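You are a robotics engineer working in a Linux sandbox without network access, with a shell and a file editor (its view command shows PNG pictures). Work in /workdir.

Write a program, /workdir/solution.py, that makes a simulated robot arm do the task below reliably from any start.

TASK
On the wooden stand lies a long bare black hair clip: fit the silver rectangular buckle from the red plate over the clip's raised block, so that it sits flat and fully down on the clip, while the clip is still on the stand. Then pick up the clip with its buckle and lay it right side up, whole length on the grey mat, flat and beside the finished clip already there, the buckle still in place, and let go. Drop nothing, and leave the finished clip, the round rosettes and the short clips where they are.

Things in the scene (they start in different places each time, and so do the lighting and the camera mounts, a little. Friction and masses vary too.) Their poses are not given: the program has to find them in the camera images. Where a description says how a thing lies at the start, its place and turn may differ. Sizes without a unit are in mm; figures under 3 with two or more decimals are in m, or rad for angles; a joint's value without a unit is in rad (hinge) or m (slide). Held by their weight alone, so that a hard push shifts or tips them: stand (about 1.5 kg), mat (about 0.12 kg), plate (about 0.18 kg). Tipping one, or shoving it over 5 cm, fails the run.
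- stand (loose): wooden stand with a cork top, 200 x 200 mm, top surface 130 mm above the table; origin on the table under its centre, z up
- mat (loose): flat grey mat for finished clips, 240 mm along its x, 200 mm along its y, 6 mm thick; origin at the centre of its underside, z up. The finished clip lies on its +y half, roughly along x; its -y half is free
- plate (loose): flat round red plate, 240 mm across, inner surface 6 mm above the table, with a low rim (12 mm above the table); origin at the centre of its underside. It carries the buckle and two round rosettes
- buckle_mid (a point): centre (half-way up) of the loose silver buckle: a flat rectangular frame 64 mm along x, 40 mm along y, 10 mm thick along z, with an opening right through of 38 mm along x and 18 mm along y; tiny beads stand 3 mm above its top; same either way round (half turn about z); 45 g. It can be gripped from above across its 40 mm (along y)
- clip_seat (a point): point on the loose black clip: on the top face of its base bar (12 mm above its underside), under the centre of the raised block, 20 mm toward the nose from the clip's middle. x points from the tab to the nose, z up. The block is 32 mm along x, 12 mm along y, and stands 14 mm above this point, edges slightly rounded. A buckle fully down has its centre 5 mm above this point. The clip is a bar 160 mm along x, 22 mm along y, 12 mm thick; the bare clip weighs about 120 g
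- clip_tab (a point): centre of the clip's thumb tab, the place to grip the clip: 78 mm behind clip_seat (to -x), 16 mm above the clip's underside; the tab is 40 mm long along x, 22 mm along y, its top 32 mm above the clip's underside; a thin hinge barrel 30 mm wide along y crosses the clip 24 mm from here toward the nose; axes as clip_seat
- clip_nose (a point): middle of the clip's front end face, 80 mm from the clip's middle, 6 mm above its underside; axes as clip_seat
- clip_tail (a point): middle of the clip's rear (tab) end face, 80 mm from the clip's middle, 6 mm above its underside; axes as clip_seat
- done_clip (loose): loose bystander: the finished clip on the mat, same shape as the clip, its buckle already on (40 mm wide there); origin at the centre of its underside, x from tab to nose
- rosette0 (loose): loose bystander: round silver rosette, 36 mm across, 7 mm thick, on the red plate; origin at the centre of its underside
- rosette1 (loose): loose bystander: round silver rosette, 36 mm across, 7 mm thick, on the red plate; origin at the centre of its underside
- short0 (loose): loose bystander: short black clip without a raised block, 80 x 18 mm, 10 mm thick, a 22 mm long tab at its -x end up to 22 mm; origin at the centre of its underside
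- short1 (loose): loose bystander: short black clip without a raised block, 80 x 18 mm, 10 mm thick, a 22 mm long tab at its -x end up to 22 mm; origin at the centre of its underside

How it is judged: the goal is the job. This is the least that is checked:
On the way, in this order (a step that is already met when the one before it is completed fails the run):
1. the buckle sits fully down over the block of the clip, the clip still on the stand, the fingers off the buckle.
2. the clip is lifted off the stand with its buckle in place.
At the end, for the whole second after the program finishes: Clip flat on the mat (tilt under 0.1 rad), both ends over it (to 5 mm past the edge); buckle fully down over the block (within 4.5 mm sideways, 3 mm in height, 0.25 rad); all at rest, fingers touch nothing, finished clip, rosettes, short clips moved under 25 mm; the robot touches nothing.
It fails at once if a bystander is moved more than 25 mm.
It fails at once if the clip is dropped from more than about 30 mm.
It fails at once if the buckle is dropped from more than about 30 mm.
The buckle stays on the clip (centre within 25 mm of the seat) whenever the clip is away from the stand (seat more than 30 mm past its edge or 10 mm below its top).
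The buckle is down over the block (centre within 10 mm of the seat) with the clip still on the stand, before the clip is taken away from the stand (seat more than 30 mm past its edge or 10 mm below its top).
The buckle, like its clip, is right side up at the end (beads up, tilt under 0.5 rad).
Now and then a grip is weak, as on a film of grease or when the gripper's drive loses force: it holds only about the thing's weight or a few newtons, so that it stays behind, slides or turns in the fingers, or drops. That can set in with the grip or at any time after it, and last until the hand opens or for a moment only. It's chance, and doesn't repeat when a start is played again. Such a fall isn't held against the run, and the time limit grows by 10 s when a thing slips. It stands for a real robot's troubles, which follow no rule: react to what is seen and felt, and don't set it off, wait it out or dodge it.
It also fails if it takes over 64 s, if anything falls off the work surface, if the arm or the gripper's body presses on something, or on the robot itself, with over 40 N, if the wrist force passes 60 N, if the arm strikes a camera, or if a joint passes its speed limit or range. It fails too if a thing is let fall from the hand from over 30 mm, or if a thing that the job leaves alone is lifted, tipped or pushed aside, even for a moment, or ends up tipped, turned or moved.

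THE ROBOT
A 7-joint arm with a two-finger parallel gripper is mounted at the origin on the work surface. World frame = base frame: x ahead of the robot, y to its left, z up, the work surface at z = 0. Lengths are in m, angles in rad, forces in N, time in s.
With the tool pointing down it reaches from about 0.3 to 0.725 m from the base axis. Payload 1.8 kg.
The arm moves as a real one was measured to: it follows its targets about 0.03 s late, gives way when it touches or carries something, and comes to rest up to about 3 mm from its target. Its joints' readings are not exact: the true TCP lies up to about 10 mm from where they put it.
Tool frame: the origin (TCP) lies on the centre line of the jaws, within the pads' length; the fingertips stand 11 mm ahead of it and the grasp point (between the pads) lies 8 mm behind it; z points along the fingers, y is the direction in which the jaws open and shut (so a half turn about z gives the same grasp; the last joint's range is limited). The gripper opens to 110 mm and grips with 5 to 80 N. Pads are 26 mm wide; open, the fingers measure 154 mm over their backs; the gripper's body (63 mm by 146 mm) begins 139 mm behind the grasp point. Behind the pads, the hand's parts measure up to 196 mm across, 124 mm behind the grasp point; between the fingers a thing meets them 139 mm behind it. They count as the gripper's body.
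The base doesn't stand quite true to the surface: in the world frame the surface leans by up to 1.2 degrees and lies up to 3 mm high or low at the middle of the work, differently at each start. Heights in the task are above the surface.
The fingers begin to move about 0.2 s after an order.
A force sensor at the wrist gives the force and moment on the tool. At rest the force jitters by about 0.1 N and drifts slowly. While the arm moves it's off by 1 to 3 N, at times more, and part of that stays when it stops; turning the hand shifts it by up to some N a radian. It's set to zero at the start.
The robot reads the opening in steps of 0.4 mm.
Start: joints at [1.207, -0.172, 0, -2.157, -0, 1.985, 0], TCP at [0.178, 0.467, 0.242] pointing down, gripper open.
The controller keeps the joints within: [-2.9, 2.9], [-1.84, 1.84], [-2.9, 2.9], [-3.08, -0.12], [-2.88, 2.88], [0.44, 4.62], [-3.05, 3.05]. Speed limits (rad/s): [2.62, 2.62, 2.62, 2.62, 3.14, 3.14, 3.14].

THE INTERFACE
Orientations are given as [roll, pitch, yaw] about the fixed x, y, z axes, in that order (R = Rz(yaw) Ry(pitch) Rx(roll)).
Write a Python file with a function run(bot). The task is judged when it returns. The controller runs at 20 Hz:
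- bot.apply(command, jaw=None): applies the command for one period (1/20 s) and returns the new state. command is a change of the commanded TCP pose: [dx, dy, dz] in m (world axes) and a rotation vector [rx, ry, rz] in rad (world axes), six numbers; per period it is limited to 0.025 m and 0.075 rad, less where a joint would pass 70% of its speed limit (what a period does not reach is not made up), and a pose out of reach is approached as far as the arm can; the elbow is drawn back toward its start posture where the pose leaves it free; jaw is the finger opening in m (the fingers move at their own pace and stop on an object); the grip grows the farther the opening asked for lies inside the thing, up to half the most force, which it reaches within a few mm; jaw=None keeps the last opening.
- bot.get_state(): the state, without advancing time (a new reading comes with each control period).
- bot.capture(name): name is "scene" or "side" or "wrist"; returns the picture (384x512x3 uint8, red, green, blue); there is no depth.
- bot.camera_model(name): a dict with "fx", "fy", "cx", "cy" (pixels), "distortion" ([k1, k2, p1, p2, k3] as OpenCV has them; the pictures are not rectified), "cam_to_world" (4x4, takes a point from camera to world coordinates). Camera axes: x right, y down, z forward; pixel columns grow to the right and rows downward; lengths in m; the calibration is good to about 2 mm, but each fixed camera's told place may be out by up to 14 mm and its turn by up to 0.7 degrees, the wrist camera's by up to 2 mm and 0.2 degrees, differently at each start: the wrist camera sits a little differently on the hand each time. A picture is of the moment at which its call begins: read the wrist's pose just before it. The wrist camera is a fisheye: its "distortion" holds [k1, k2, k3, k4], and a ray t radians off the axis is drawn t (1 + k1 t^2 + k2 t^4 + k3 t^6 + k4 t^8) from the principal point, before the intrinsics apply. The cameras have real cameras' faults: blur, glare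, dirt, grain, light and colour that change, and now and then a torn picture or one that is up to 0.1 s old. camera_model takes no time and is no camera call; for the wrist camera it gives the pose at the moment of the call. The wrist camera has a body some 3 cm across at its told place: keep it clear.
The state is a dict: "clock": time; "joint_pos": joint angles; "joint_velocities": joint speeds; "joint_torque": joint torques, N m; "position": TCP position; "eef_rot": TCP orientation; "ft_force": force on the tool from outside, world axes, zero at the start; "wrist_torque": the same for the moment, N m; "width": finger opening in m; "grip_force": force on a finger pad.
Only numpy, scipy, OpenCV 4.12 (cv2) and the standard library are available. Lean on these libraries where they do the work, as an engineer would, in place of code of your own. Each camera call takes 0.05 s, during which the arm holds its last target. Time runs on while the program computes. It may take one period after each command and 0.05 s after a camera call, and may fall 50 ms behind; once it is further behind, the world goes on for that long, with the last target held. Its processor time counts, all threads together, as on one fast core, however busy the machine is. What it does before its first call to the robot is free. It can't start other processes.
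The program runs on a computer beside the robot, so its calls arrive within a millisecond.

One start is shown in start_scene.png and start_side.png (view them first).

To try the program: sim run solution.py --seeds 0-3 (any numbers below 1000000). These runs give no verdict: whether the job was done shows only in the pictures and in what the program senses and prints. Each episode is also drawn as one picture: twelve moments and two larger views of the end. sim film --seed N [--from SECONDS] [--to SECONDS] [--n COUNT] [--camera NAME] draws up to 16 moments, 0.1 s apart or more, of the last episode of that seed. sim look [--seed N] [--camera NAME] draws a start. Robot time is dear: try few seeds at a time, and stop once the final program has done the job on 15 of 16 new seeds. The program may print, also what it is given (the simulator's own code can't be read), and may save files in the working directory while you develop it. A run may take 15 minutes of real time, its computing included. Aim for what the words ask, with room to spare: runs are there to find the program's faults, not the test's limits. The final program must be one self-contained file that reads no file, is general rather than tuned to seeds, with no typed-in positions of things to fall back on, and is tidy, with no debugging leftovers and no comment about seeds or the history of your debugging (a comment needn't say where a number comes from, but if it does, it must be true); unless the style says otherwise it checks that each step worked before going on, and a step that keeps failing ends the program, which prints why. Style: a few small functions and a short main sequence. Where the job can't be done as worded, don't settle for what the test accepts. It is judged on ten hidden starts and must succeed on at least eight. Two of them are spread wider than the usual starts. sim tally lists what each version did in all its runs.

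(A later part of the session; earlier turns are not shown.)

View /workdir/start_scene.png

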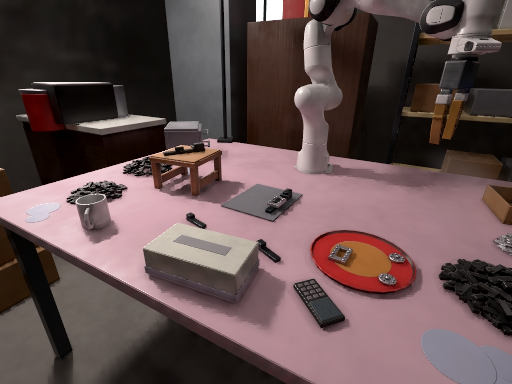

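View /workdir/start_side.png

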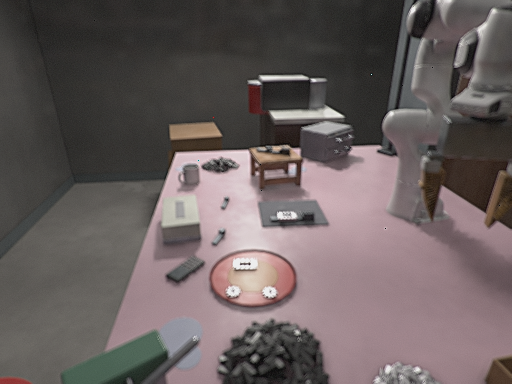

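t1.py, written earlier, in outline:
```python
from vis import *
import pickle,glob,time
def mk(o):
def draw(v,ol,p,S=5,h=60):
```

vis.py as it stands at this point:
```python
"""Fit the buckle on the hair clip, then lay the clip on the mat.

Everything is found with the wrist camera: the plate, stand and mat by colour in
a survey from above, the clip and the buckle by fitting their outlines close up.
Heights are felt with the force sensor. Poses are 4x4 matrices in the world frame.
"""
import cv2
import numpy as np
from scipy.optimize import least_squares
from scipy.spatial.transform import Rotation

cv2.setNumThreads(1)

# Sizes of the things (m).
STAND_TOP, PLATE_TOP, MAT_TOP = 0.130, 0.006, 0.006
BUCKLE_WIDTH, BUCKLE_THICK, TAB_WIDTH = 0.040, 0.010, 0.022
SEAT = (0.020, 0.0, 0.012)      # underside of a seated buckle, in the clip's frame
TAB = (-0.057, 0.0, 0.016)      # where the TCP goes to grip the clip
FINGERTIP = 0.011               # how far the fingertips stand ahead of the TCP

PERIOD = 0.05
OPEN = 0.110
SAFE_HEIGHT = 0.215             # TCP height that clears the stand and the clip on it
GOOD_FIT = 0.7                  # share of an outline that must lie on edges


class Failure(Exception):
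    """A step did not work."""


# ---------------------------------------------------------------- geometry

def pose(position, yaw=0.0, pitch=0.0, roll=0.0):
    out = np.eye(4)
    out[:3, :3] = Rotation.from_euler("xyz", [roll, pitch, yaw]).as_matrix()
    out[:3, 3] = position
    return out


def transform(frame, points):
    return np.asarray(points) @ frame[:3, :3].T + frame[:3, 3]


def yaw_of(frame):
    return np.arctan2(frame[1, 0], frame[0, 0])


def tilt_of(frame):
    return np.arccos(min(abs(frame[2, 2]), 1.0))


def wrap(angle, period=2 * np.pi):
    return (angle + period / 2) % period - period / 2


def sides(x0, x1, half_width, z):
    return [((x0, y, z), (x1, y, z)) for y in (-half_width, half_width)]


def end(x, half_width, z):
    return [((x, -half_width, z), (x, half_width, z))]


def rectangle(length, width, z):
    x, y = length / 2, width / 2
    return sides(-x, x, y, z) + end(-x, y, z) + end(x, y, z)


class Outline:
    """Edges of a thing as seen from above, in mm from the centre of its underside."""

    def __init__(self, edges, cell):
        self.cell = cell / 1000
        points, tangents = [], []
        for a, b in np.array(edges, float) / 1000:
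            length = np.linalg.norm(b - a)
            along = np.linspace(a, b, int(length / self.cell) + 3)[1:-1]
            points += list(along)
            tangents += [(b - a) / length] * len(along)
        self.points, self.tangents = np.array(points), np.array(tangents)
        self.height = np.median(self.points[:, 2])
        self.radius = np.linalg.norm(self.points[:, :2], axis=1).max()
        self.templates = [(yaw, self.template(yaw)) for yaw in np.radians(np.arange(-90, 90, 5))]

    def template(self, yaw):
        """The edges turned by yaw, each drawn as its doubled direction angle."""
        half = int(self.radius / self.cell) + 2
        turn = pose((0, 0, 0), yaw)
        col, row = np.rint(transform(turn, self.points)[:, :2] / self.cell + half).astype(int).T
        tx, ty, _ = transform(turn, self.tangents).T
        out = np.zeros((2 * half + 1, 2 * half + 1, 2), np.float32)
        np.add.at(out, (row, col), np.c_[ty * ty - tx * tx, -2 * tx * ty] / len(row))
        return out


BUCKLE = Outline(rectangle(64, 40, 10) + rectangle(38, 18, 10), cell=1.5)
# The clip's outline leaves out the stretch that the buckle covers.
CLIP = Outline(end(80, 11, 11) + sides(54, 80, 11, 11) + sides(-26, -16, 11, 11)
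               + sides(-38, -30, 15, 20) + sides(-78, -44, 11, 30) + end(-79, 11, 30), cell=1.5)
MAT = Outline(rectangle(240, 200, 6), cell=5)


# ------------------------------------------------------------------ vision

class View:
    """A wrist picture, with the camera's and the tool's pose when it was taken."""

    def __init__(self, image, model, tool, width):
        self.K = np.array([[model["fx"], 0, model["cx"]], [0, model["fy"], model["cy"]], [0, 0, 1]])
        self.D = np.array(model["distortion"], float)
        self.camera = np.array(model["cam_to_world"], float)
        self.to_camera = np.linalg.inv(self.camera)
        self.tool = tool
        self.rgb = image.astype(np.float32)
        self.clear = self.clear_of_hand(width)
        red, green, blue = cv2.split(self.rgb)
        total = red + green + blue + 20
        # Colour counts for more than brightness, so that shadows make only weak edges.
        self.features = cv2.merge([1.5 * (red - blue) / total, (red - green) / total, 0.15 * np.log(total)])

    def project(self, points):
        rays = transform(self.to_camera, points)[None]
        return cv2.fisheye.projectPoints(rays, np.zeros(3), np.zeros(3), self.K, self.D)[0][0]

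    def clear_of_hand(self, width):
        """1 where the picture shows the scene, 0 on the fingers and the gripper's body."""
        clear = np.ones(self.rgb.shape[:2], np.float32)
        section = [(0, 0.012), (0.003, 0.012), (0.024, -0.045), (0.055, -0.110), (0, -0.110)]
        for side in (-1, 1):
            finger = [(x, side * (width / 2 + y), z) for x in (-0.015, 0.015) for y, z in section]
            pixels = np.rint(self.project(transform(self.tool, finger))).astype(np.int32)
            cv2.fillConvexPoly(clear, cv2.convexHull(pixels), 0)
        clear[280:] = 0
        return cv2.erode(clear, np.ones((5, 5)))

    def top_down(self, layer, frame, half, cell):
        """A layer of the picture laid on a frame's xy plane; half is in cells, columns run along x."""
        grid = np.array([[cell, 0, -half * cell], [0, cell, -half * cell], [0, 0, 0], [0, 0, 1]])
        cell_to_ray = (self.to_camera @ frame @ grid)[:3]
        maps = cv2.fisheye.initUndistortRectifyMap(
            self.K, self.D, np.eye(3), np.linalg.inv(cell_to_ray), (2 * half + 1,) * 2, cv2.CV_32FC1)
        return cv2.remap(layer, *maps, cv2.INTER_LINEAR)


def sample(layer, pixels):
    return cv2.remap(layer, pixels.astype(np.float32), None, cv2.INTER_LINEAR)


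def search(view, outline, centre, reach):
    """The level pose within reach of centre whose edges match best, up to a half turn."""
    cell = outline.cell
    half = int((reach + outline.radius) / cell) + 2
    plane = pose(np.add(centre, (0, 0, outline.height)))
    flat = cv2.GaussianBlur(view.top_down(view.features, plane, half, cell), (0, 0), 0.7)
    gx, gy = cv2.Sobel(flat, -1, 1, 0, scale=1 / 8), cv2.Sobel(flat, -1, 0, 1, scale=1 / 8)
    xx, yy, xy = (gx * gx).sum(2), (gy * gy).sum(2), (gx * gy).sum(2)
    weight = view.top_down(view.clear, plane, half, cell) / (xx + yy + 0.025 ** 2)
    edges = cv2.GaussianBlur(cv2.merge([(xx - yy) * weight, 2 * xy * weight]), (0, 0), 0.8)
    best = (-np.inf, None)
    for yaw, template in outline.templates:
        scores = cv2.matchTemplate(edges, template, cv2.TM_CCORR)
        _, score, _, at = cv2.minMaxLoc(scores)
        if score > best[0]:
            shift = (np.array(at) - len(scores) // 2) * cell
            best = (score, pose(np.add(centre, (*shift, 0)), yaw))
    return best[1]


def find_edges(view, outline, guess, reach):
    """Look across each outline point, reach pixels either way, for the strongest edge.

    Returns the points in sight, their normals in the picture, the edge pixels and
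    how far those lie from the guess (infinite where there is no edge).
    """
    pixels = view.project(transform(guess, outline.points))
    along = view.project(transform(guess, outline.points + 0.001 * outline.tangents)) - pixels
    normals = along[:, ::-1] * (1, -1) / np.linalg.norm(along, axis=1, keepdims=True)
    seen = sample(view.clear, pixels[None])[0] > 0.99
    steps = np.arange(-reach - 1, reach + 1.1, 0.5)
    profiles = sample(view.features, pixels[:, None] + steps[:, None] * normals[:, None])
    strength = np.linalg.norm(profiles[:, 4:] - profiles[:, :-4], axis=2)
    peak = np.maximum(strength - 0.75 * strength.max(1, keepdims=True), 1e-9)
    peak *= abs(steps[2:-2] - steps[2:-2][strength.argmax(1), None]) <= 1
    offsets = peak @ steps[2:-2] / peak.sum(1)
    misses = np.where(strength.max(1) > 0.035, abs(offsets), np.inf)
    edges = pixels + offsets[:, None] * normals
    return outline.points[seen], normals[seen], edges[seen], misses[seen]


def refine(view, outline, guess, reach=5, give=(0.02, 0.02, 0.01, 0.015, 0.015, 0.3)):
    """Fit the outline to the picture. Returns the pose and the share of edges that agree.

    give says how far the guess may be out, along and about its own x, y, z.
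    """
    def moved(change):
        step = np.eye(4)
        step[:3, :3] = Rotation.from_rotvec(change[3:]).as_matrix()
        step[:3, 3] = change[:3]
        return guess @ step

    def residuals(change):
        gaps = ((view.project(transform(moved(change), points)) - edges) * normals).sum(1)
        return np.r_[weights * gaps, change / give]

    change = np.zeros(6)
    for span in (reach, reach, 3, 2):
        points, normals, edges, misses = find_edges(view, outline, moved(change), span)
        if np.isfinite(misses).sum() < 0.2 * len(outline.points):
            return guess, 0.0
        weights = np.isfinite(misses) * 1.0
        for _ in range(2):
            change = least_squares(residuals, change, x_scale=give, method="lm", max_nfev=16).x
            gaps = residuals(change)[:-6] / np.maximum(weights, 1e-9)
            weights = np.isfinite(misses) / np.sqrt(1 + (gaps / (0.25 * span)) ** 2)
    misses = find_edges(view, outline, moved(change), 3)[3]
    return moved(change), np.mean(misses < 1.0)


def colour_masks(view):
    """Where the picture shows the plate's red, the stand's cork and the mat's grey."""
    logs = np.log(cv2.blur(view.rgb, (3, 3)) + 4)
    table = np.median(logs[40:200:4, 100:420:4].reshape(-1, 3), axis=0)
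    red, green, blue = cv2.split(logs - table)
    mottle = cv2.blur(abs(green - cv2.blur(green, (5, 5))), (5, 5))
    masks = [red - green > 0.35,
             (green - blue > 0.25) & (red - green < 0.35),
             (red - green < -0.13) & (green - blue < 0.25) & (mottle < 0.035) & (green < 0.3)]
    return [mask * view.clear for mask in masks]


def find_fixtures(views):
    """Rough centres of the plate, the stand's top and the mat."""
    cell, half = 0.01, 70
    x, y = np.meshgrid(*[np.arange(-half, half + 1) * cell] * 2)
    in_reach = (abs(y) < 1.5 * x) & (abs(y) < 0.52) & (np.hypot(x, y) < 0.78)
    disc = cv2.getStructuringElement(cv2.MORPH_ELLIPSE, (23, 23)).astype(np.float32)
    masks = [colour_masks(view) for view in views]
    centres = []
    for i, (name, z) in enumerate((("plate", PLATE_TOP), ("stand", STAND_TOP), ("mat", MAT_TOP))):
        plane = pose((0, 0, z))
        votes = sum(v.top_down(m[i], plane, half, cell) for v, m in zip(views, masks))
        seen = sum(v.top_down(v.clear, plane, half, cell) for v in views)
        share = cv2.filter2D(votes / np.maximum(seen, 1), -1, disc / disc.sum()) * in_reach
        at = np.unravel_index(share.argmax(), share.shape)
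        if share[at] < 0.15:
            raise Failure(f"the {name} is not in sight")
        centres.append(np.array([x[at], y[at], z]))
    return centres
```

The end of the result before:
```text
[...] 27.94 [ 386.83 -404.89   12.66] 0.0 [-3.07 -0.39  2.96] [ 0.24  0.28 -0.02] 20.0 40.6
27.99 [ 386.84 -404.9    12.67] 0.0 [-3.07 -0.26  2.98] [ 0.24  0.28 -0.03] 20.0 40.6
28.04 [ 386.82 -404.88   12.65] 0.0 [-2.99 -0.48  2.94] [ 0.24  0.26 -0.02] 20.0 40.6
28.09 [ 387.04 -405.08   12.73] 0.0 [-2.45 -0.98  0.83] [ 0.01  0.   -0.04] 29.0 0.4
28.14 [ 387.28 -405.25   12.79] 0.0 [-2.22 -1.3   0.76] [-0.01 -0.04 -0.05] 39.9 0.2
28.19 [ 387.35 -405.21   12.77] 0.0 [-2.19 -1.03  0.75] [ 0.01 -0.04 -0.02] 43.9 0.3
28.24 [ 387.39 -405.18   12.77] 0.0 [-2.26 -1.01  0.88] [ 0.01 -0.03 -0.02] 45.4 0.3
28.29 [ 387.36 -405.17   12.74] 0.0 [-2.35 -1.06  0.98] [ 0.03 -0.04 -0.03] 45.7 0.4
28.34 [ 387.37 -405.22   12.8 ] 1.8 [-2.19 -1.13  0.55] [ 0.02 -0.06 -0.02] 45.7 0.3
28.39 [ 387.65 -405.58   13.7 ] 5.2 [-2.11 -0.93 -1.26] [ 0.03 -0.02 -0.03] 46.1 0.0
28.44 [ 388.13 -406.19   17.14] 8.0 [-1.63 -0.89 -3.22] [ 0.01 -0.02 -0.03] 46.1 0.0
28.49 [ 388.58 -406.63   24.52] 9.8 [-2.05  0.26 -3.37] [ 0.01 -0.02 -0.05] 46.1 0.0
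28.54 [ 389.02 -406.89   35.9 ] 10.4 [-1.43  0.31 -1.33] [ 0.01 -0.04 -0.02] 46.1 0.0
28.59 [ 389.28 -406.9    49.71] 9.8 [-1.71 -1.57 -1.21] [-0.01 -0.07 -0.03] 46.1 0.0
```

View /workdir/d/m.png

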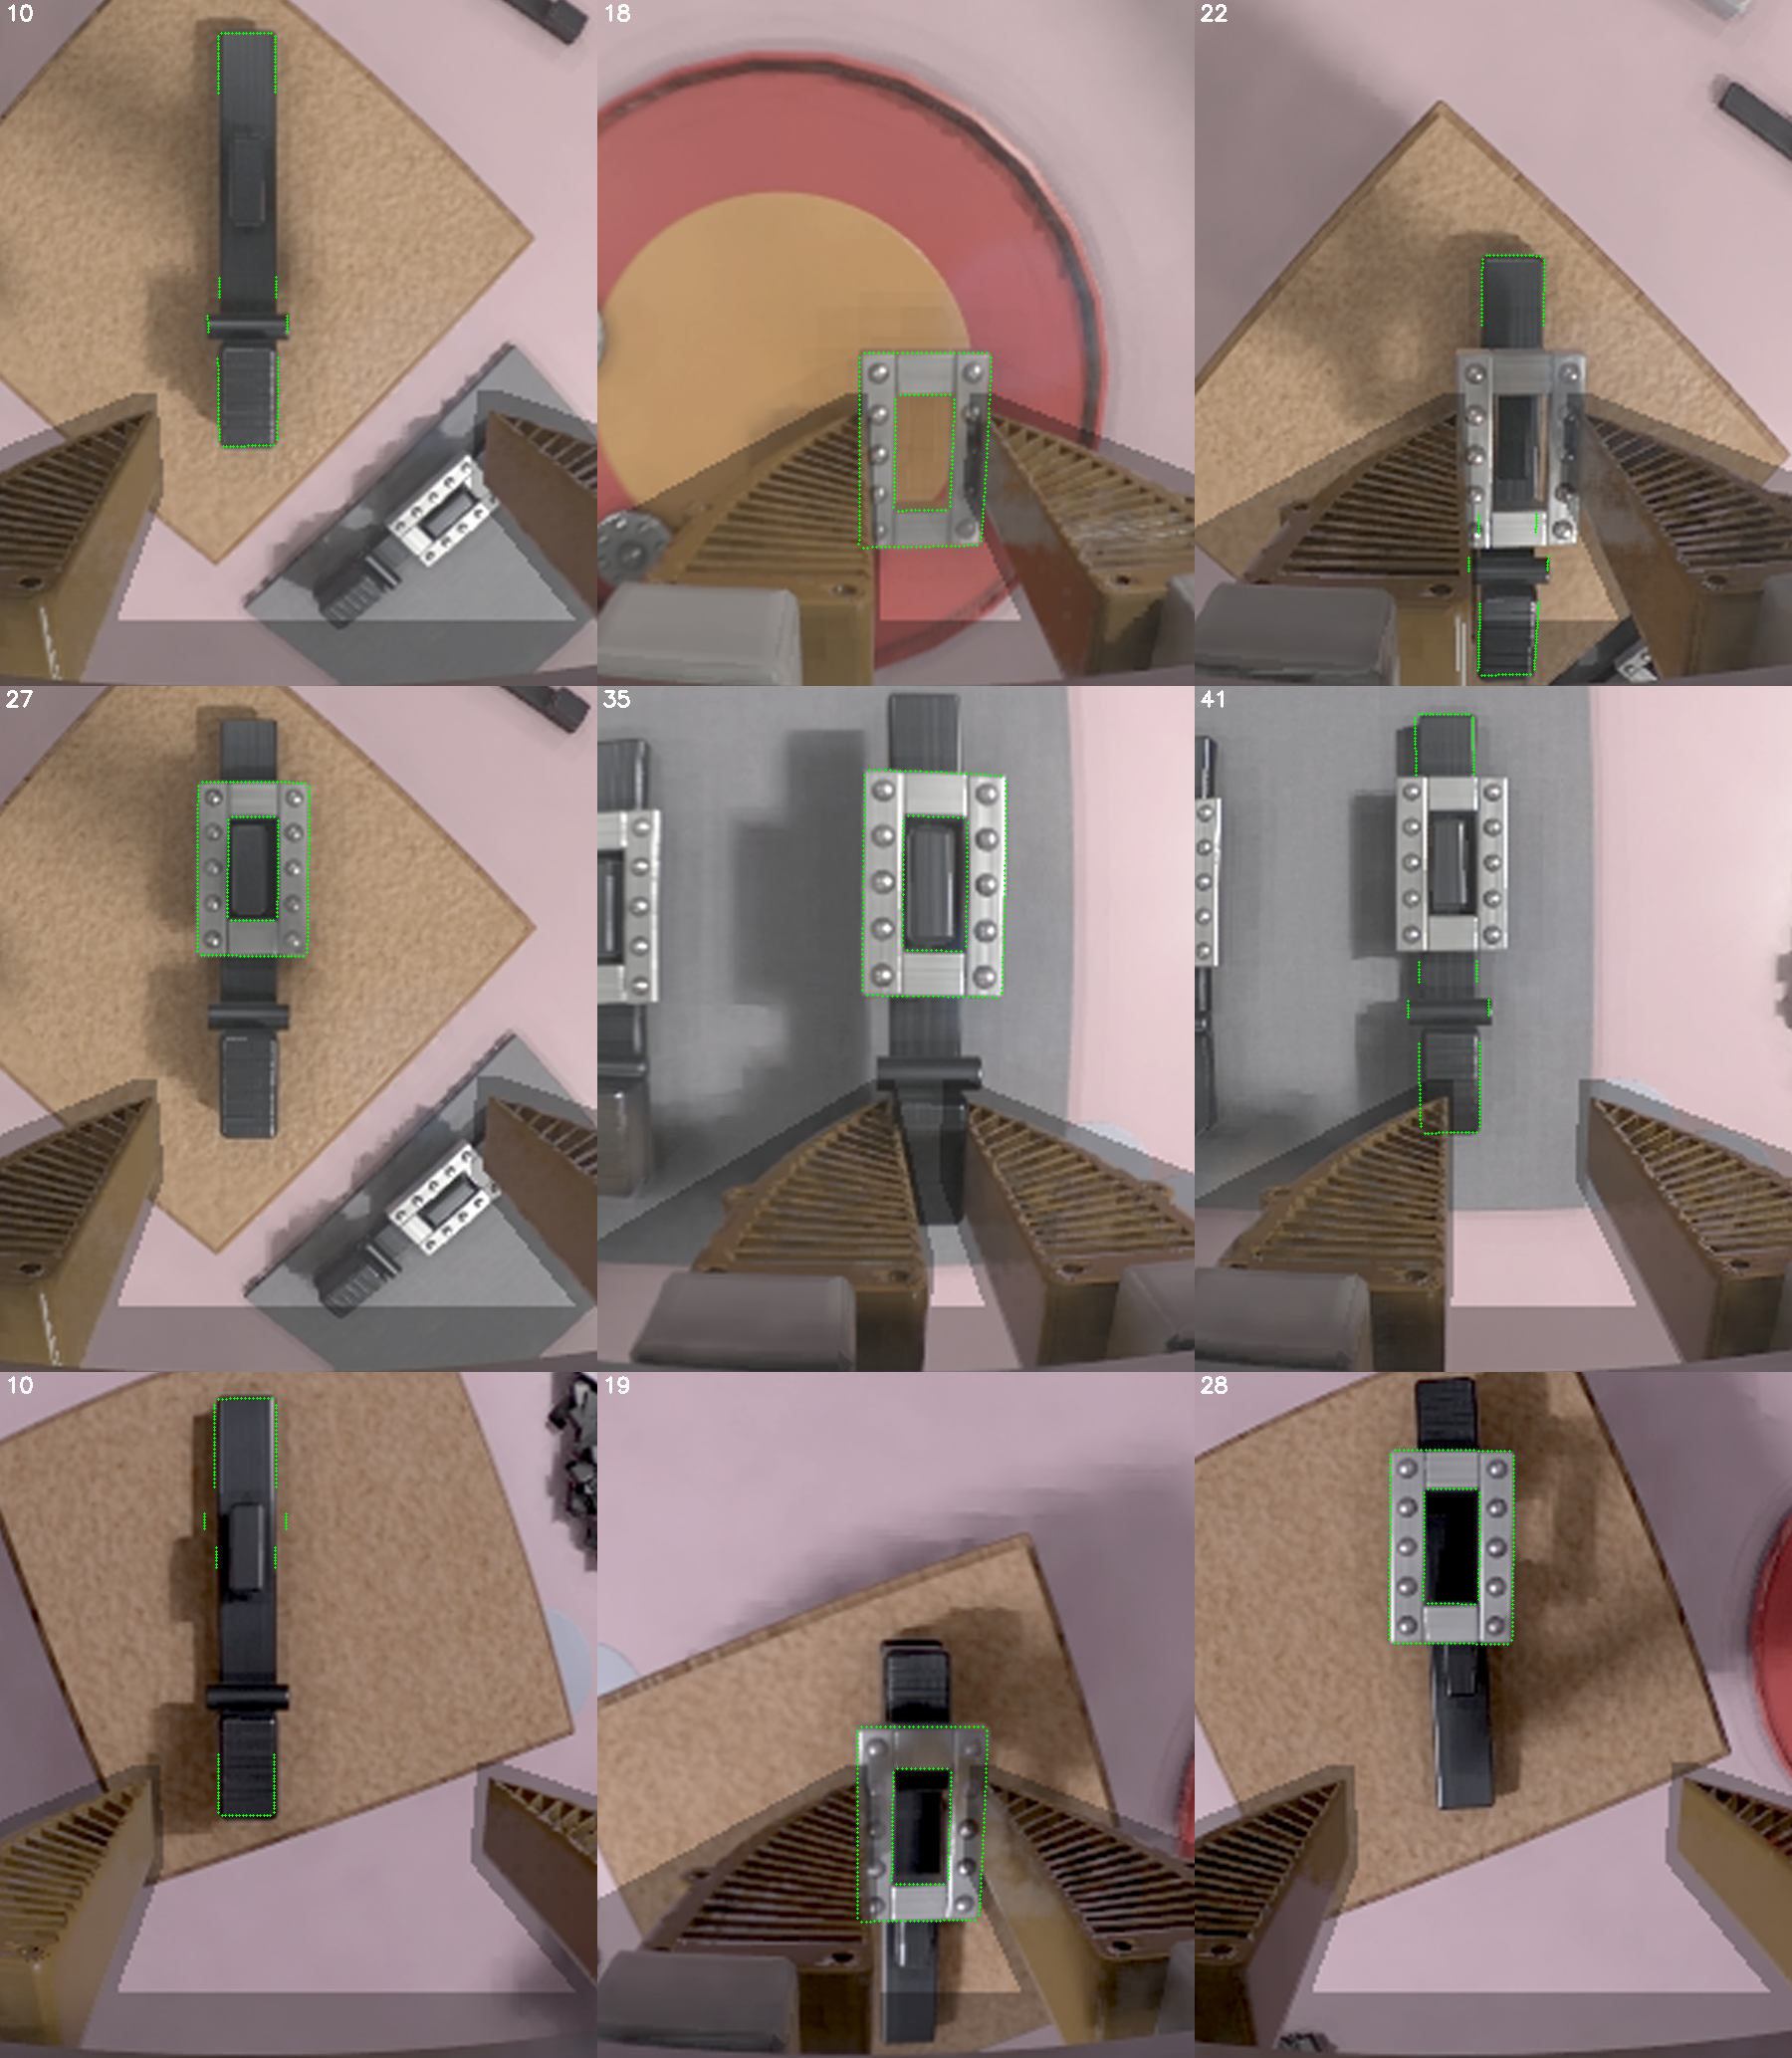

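```bash
cd /workdir; cat > t2.py <<'E'
from t1 import *
ims=[]
for f,k,p in (('21625988',10,pose((.543,-.1242,.131+.012),np.radians(35.4))),('21625988',22,pose((.543,-.1242,.131+.012),np.radians(35.4))),('21622654',10,pose((.3885,-.3595,.124+.012),np.radians(-19))),('21622654',19,pose((.3885,-.3595,.124+.012),np.radians(-19)))):
    R=pickle.load(open(f'r/{f}.pkl','rb')); v=mk(R['shots'][k])
    print(transform(np.linalg.inv(p),v.camera[:3,3]))
    a=v.top_down(255*(v.rgb/255)**.5,p,900,.0001)[700:1100,:,::-1].astype(np.uint8).copy()
    for x in (-80,-78,-38,-30,4,36,80): cv2.line(a,(900+x*10,0),(900+x*10,70),(0,255,0));cv2.line(a,(900+x*10,330),(900+x*10,400),(0,255,0))
    for y in (-11,11): cv2.line(a,(0,200+y*10),(60,200+y*10),(0,255,0));cv2.line(a,(1740,200+y*10),(1800,200+y*10),(0,255,0))
    ims.append(a)
o,l=pickle.load(open(sorted(glob.glob('d/p*.pkl'))[3],'rb'))
cv2.imwrite('d/m.png',np.vstack(ims))
for f in ('21625988','21622654'):
    R=pickle.load(open(f'r/{f}.pkl','rb'))
    print([(round(s['clock'],2),s['ft_force'].round(0)) for s in R['log'] if np.linalg.norm(s['ft_force'])>8])
E
python3 t2.py; sim film --seed 2 --from 22 --to 24 --n 4 --camera side
```

View /workdir/d/m.png

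```text
[ 0.0009 -0.0012  0.2706]
[0.0882 0.023  0.2463]
[ 0.0022 -0.0019  0.2689]
[-0.0945 -0.024   0.2448]
[(22.34, array([-18.,   2.,  38.]))]
[(19.18, array([-7.,  1., 17.])), (19.43, array([-2., -0.,  8.])), (19.48, array([-2., -0., 10.])), (19.53, array([-3.,  0., 13.])), (19.58, array([-3.,  1., 14.])), (19.63, array([-3.,  1., 15.])), (19.68, array([-3.,  1., 15.])), (19.73, array([-3.,  0., 14.])), (19.78, array([-3.,  0., 17.])), (19.83, array([-3.,  0., 17.])), (19.88, array([-3.,  1., 18.])), (19.93, array([-3.,  1., 19.])), (19.98, array([-2.,  0., 16.])), (20.03, array([-1., -1., 10.])), (23.08, array([-5.,  3., 12.])), (23.13, array([-4.,  3., 11.])), (23.18, array([-4.,  3., 12.])), (23.23, array([-5.,  3., 11.])), (23.28, array([-5.,  3., 11.])), (23.33, array([-5.,  3., 12.])), (23.38, array([-6.,  4., 13.])), (23.43, array([-6.,  4., 13.])), (23.48, array([-7.,  5., 13.])), (23.53, array([-6.,  4., 13.])), (23.58, array([-6.,  3., 13.])), (23.63, array([-6.,  4., 13.])), (23.68, array([-6.,  4., 13.])), (23.73, array([-4.,  0., 11.])), (23.78, array([-4.,  0., 11.])), (23.83, array([-5.,  1., 13.])), (23.88, array([-5.,  1., 13.])), (23.93, array([-5.,  0., 13.])), (23.98, array([-5.,  0., 13.]))]
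picture: /workdir/pics/part_0_2.png
```

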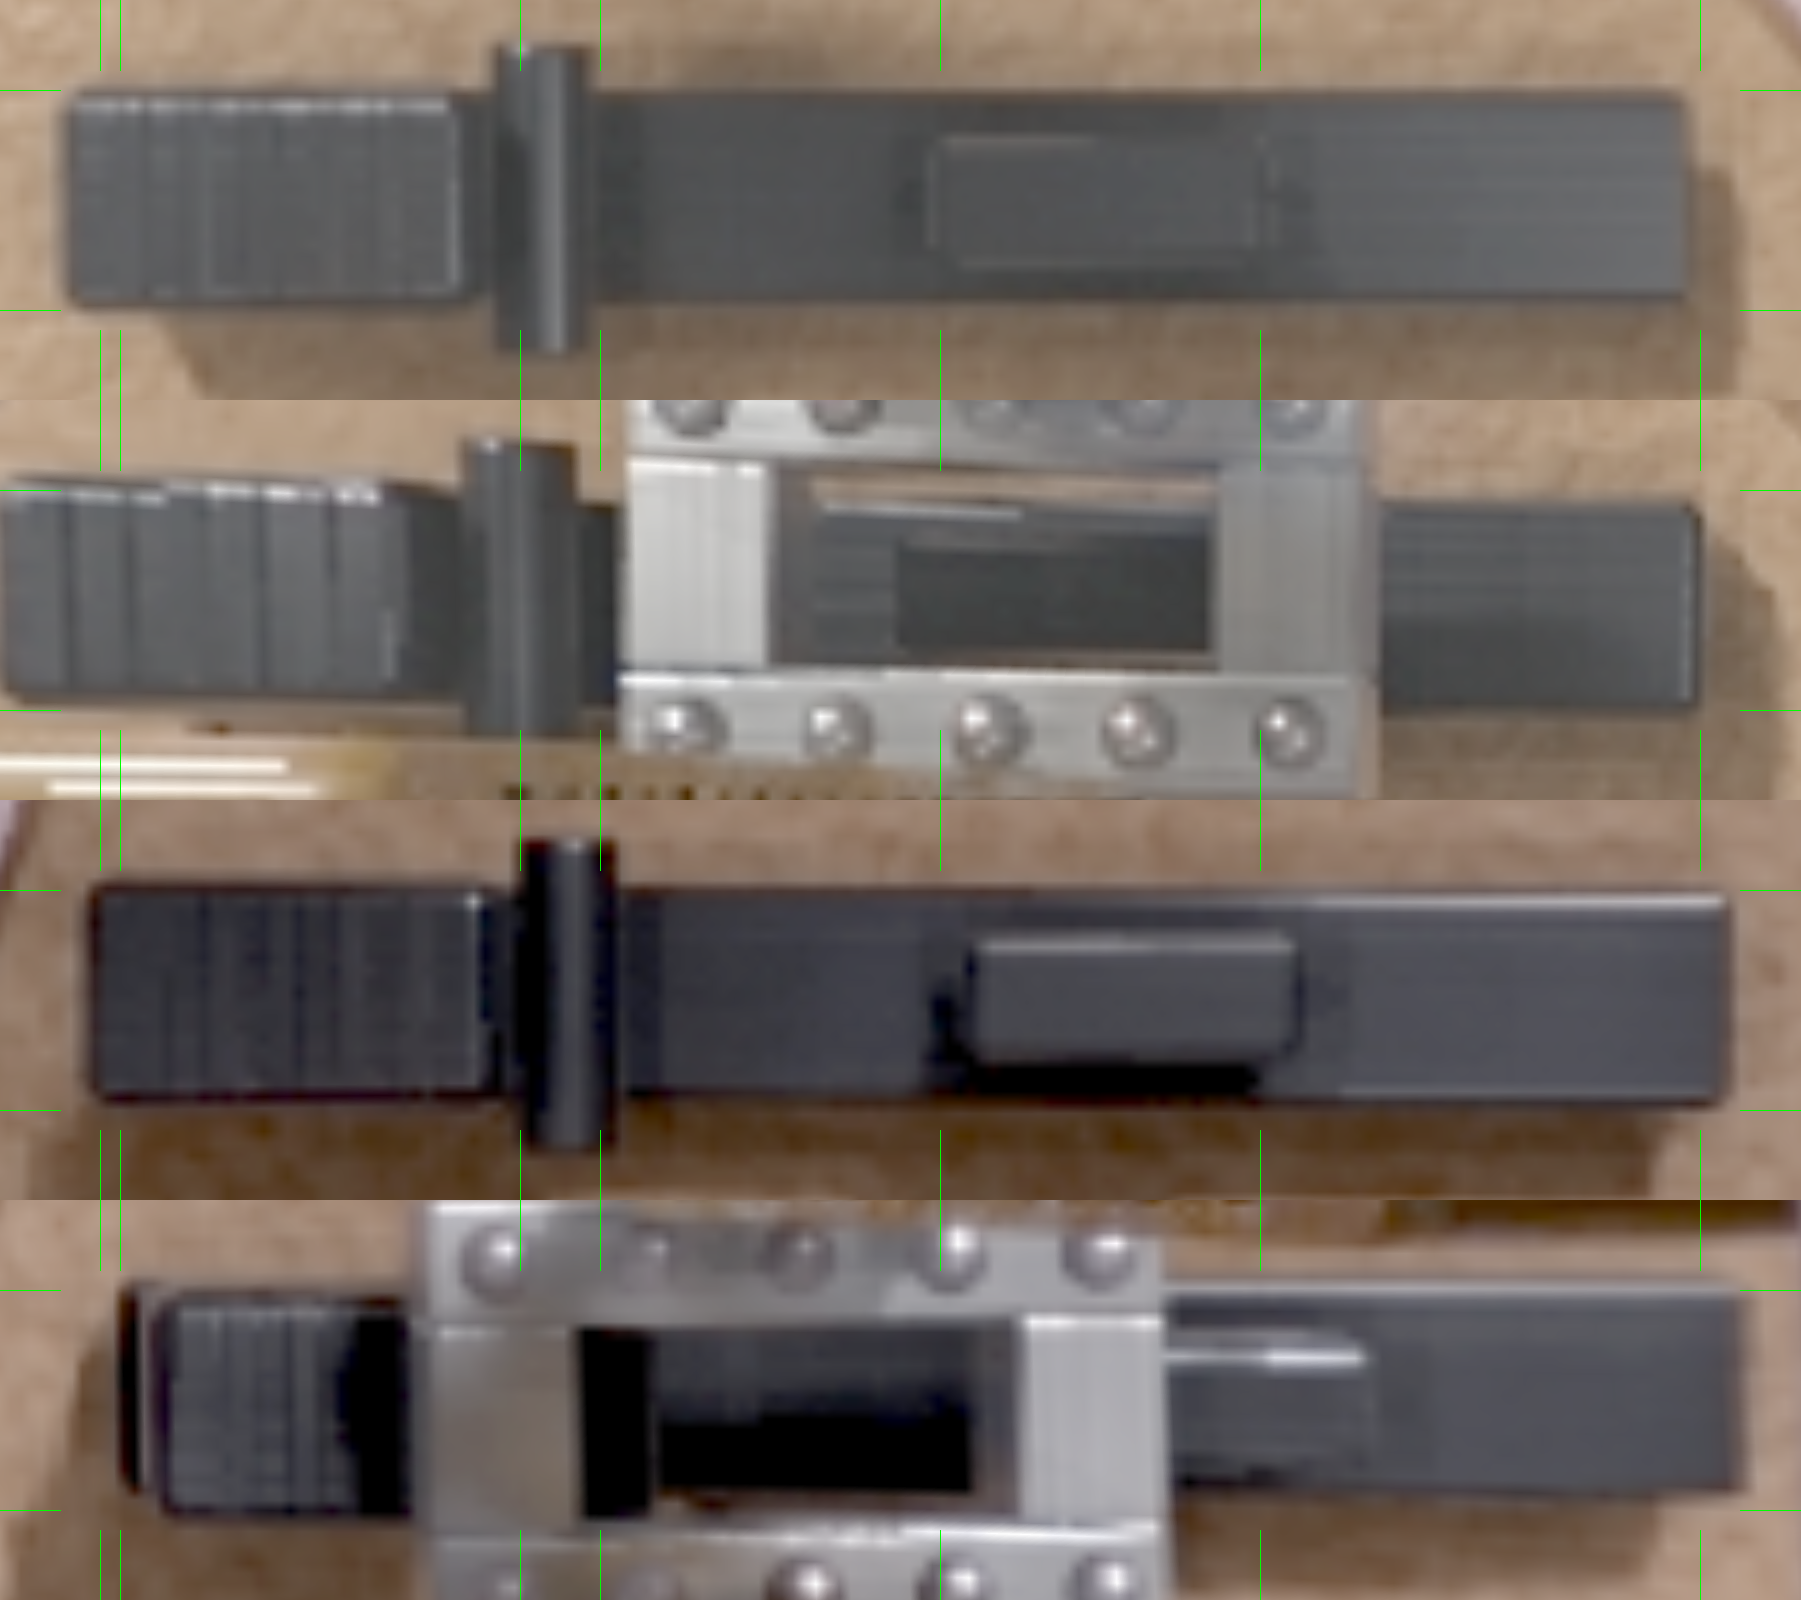

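```bash
cd /workdir; python3 - <<'E'
s=open('vis.py').read()
a=s.index("# The clip's outline leaves"); b=s.index("MAT = Outline")
s=s[:a]+'''# The clip's outline leaves out the stretch that the buckle covers; its corners are rounded.
HINGE = Outline(sides(-38, -30, 15, 20), cell=1.5)
CLIP = Outline(end(79.5, 10, 11) + sides(54, 79, 10.6, 11) + sides(-38, -30, 15, 20)
               + sides(-77, -42, 10, 30) + end(-77, 10, 30), cell=1.5)
'''+s[b:]
s=s.replace("clear[280:] = 0","clear[290:] = 0")
s=s.replace("    misses = np.where(strength.max(1) > 0.035, abs(offsets), np.inf)\n","    misses = np.where(strength.max(1) > 0.025, abs(offsets), np.inf)\n")
s=s.replace("def colour_masks(view):",'''def hinge_contrast(view, clip):
    """How much the picture changes across the two tips of the hinge barrel."""
    inner, outer = (sample(view.features, view.project(transform(clip, HINGE.points * (1, k, 1)))[None])[0]
                    for k in (0.87, 1.17))
    return np.prod([np.linalg.norm(tip.mean(0)) for tip in np.split(inner - outer, 2)]) ** 0.5


def colour_masks(view):''')
open('vis.py','w').write(s)
E
cat > t3.py <<'E'
from t1 import *
def both(v,g):
    for a in (0,np.pi):
        p,q=refine(v,CLIP,g@pose((0,0,0),a)); print('   ',desc(p),round(q,2),round(hinge_contrast(v,p),3))
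for f,ks,c in (('21625988',(4,7,10,24),(.543,-.124,.13)),('21622654',(4,7,10,26),(.39,-.36,.13)),('21625988',(37,41),(.444,-.414,.006))):
    R=pickle.load(open(f'r/{f}.pkl','rb'))
    for k in ks:
        v=mk(R['shots'][k]); print(f,k); both(v,search(v,CLIP,np.array(c),.05))
R=pickle.load(open(f'r/21625988.pkl','rb'))
for k in (21,22):
    v=mk(R['shots'][k]); p,q=refine(v,CLIP,pose((.543,-.124,.131),.618),give=(0.01, 0.01, 0.0003, 0.002, 0.002, 0.05)); print(desc(p),q)
fs=sorted(glob.glob('d/p*.pkl'))
for f,k,c in ((fs[0],8,(.54,-.12,.13)),(fs[0],10,(.54,-.12,.13)),(fs[1],6,(.54,.3,.13)),(fs[3],8,(.5,0,.13))):
    v=mk(pickle.load(open(f,'rb'))[0][k]); print(f,k); both(v,search(v,CLIP,np.array(c),.07))
E
python3 t3.py
```

```text
21625988 4
    [ 537.5 -132.7  137.3   -0.1   -0.8   35.3] 0.94 0.163
    [ 543.7 -127.1  109.5   -0.1   -0.3 -145.3] 0.9 0.051
21625988 7
    [ 542.1 -124.7  132.3    0.1    0.    35.4] 0.99 0.281
    [ 540.5 -126.2  128.4    0.1   -0.3 -142.9] 0.9 0.035
21625988 10
    [ 542.4 -124.7  130.3    0.1   -0.1   35.5] 0.99 0.314
    [ 539.8 -126.5  130.5    0.    -0.6 -144.5] 0.9 0.027
21625988 24
    [ 542.8 -124.2  130.5    0.     0.    35.7] 0.98 0.295
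    [ 540.2 -126.   131.3   -0.    -0.4 -144.4] 0.83 0.051
21622654 4
    [ 391.3 -365.4  120.7    0.2   -0.2  -19.5] 0.99 0.273
    [ 390.6 -365.   120.1   -0.     0.1  165.8] 0.83 0.076
21622654 7
    [ 389.9 -361.8  122.8    0.    -0.1  -18.9] 0.98 0.341
    [ 387.8 -361.   121.7   -0.1    0.2  160.5] 0.9 0.083
21622654 10
    [ 390.9 -360.5  124.2   -0.    -0.3  -18.8] 0.88 0.441
    [ 387.9 -359.4  124.4   -0.    -0.1  161. ] 0.82 0.082
21622654 26
    [ 385.3 -359.2  144.5   -0.    -0.1  -19.4] 0.57 0.039
    [ 387.8 -359.9  125.7   -0.    -0.3  160.5] 0.9 0.075
21625988 37
    [ 416.8 -411.4   11.5    0.     0.1   -8.8] 0.34 0.007
    [ 413.3 -416.5   18.8    0.1   -0.6  175.5] 0.48 0.038
21625988 41
    [ 424.7 -380.5   28.7   -0.1   -0.3   81.4] 0.34 0.098
    [ 426.4 -372.    -3.4    0.1   -0.1  -97.1] 0.43 0.004
[ 543.2 -123.2  131.     0.     0.    35.3] 0.927710843373494
[ 543.3 -123.3  131.     0.     0.    35.4] 0.927710843373494
d/p3_27672.pkl 8
    [ 543.3 -122.7  134.2   -0.1    0.1   35.4] 0.9 0.182
    [ 540.3 -115.   151.6   -0.2   -1.2 -138.2] 0.63 0.052
d/p3_27672.pkl 10
    [ 539.9 -127.   130.     0.3    0.    35.2] 0.98 0.251
    [ 538.1 -118.4  110.4   -0.3   -0.2 -152.2] 0.65 0.161
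d/p4_27681.pkl 6
    [536.7 301.4 136.1  -0.2   0.1 -14. ] 0.9 0.457
    [533.9 302.1 134.9  -0.1  -0.4 167.3] 0.8 0.033
d/p6_27878.pkl 8
    [501.4   8.9 136.2   0.1   0.3  35.6] 0.98 0.317
    [ 500.     7.4  143.6    0.    -1.  -145. ] 0.89 0.035
```

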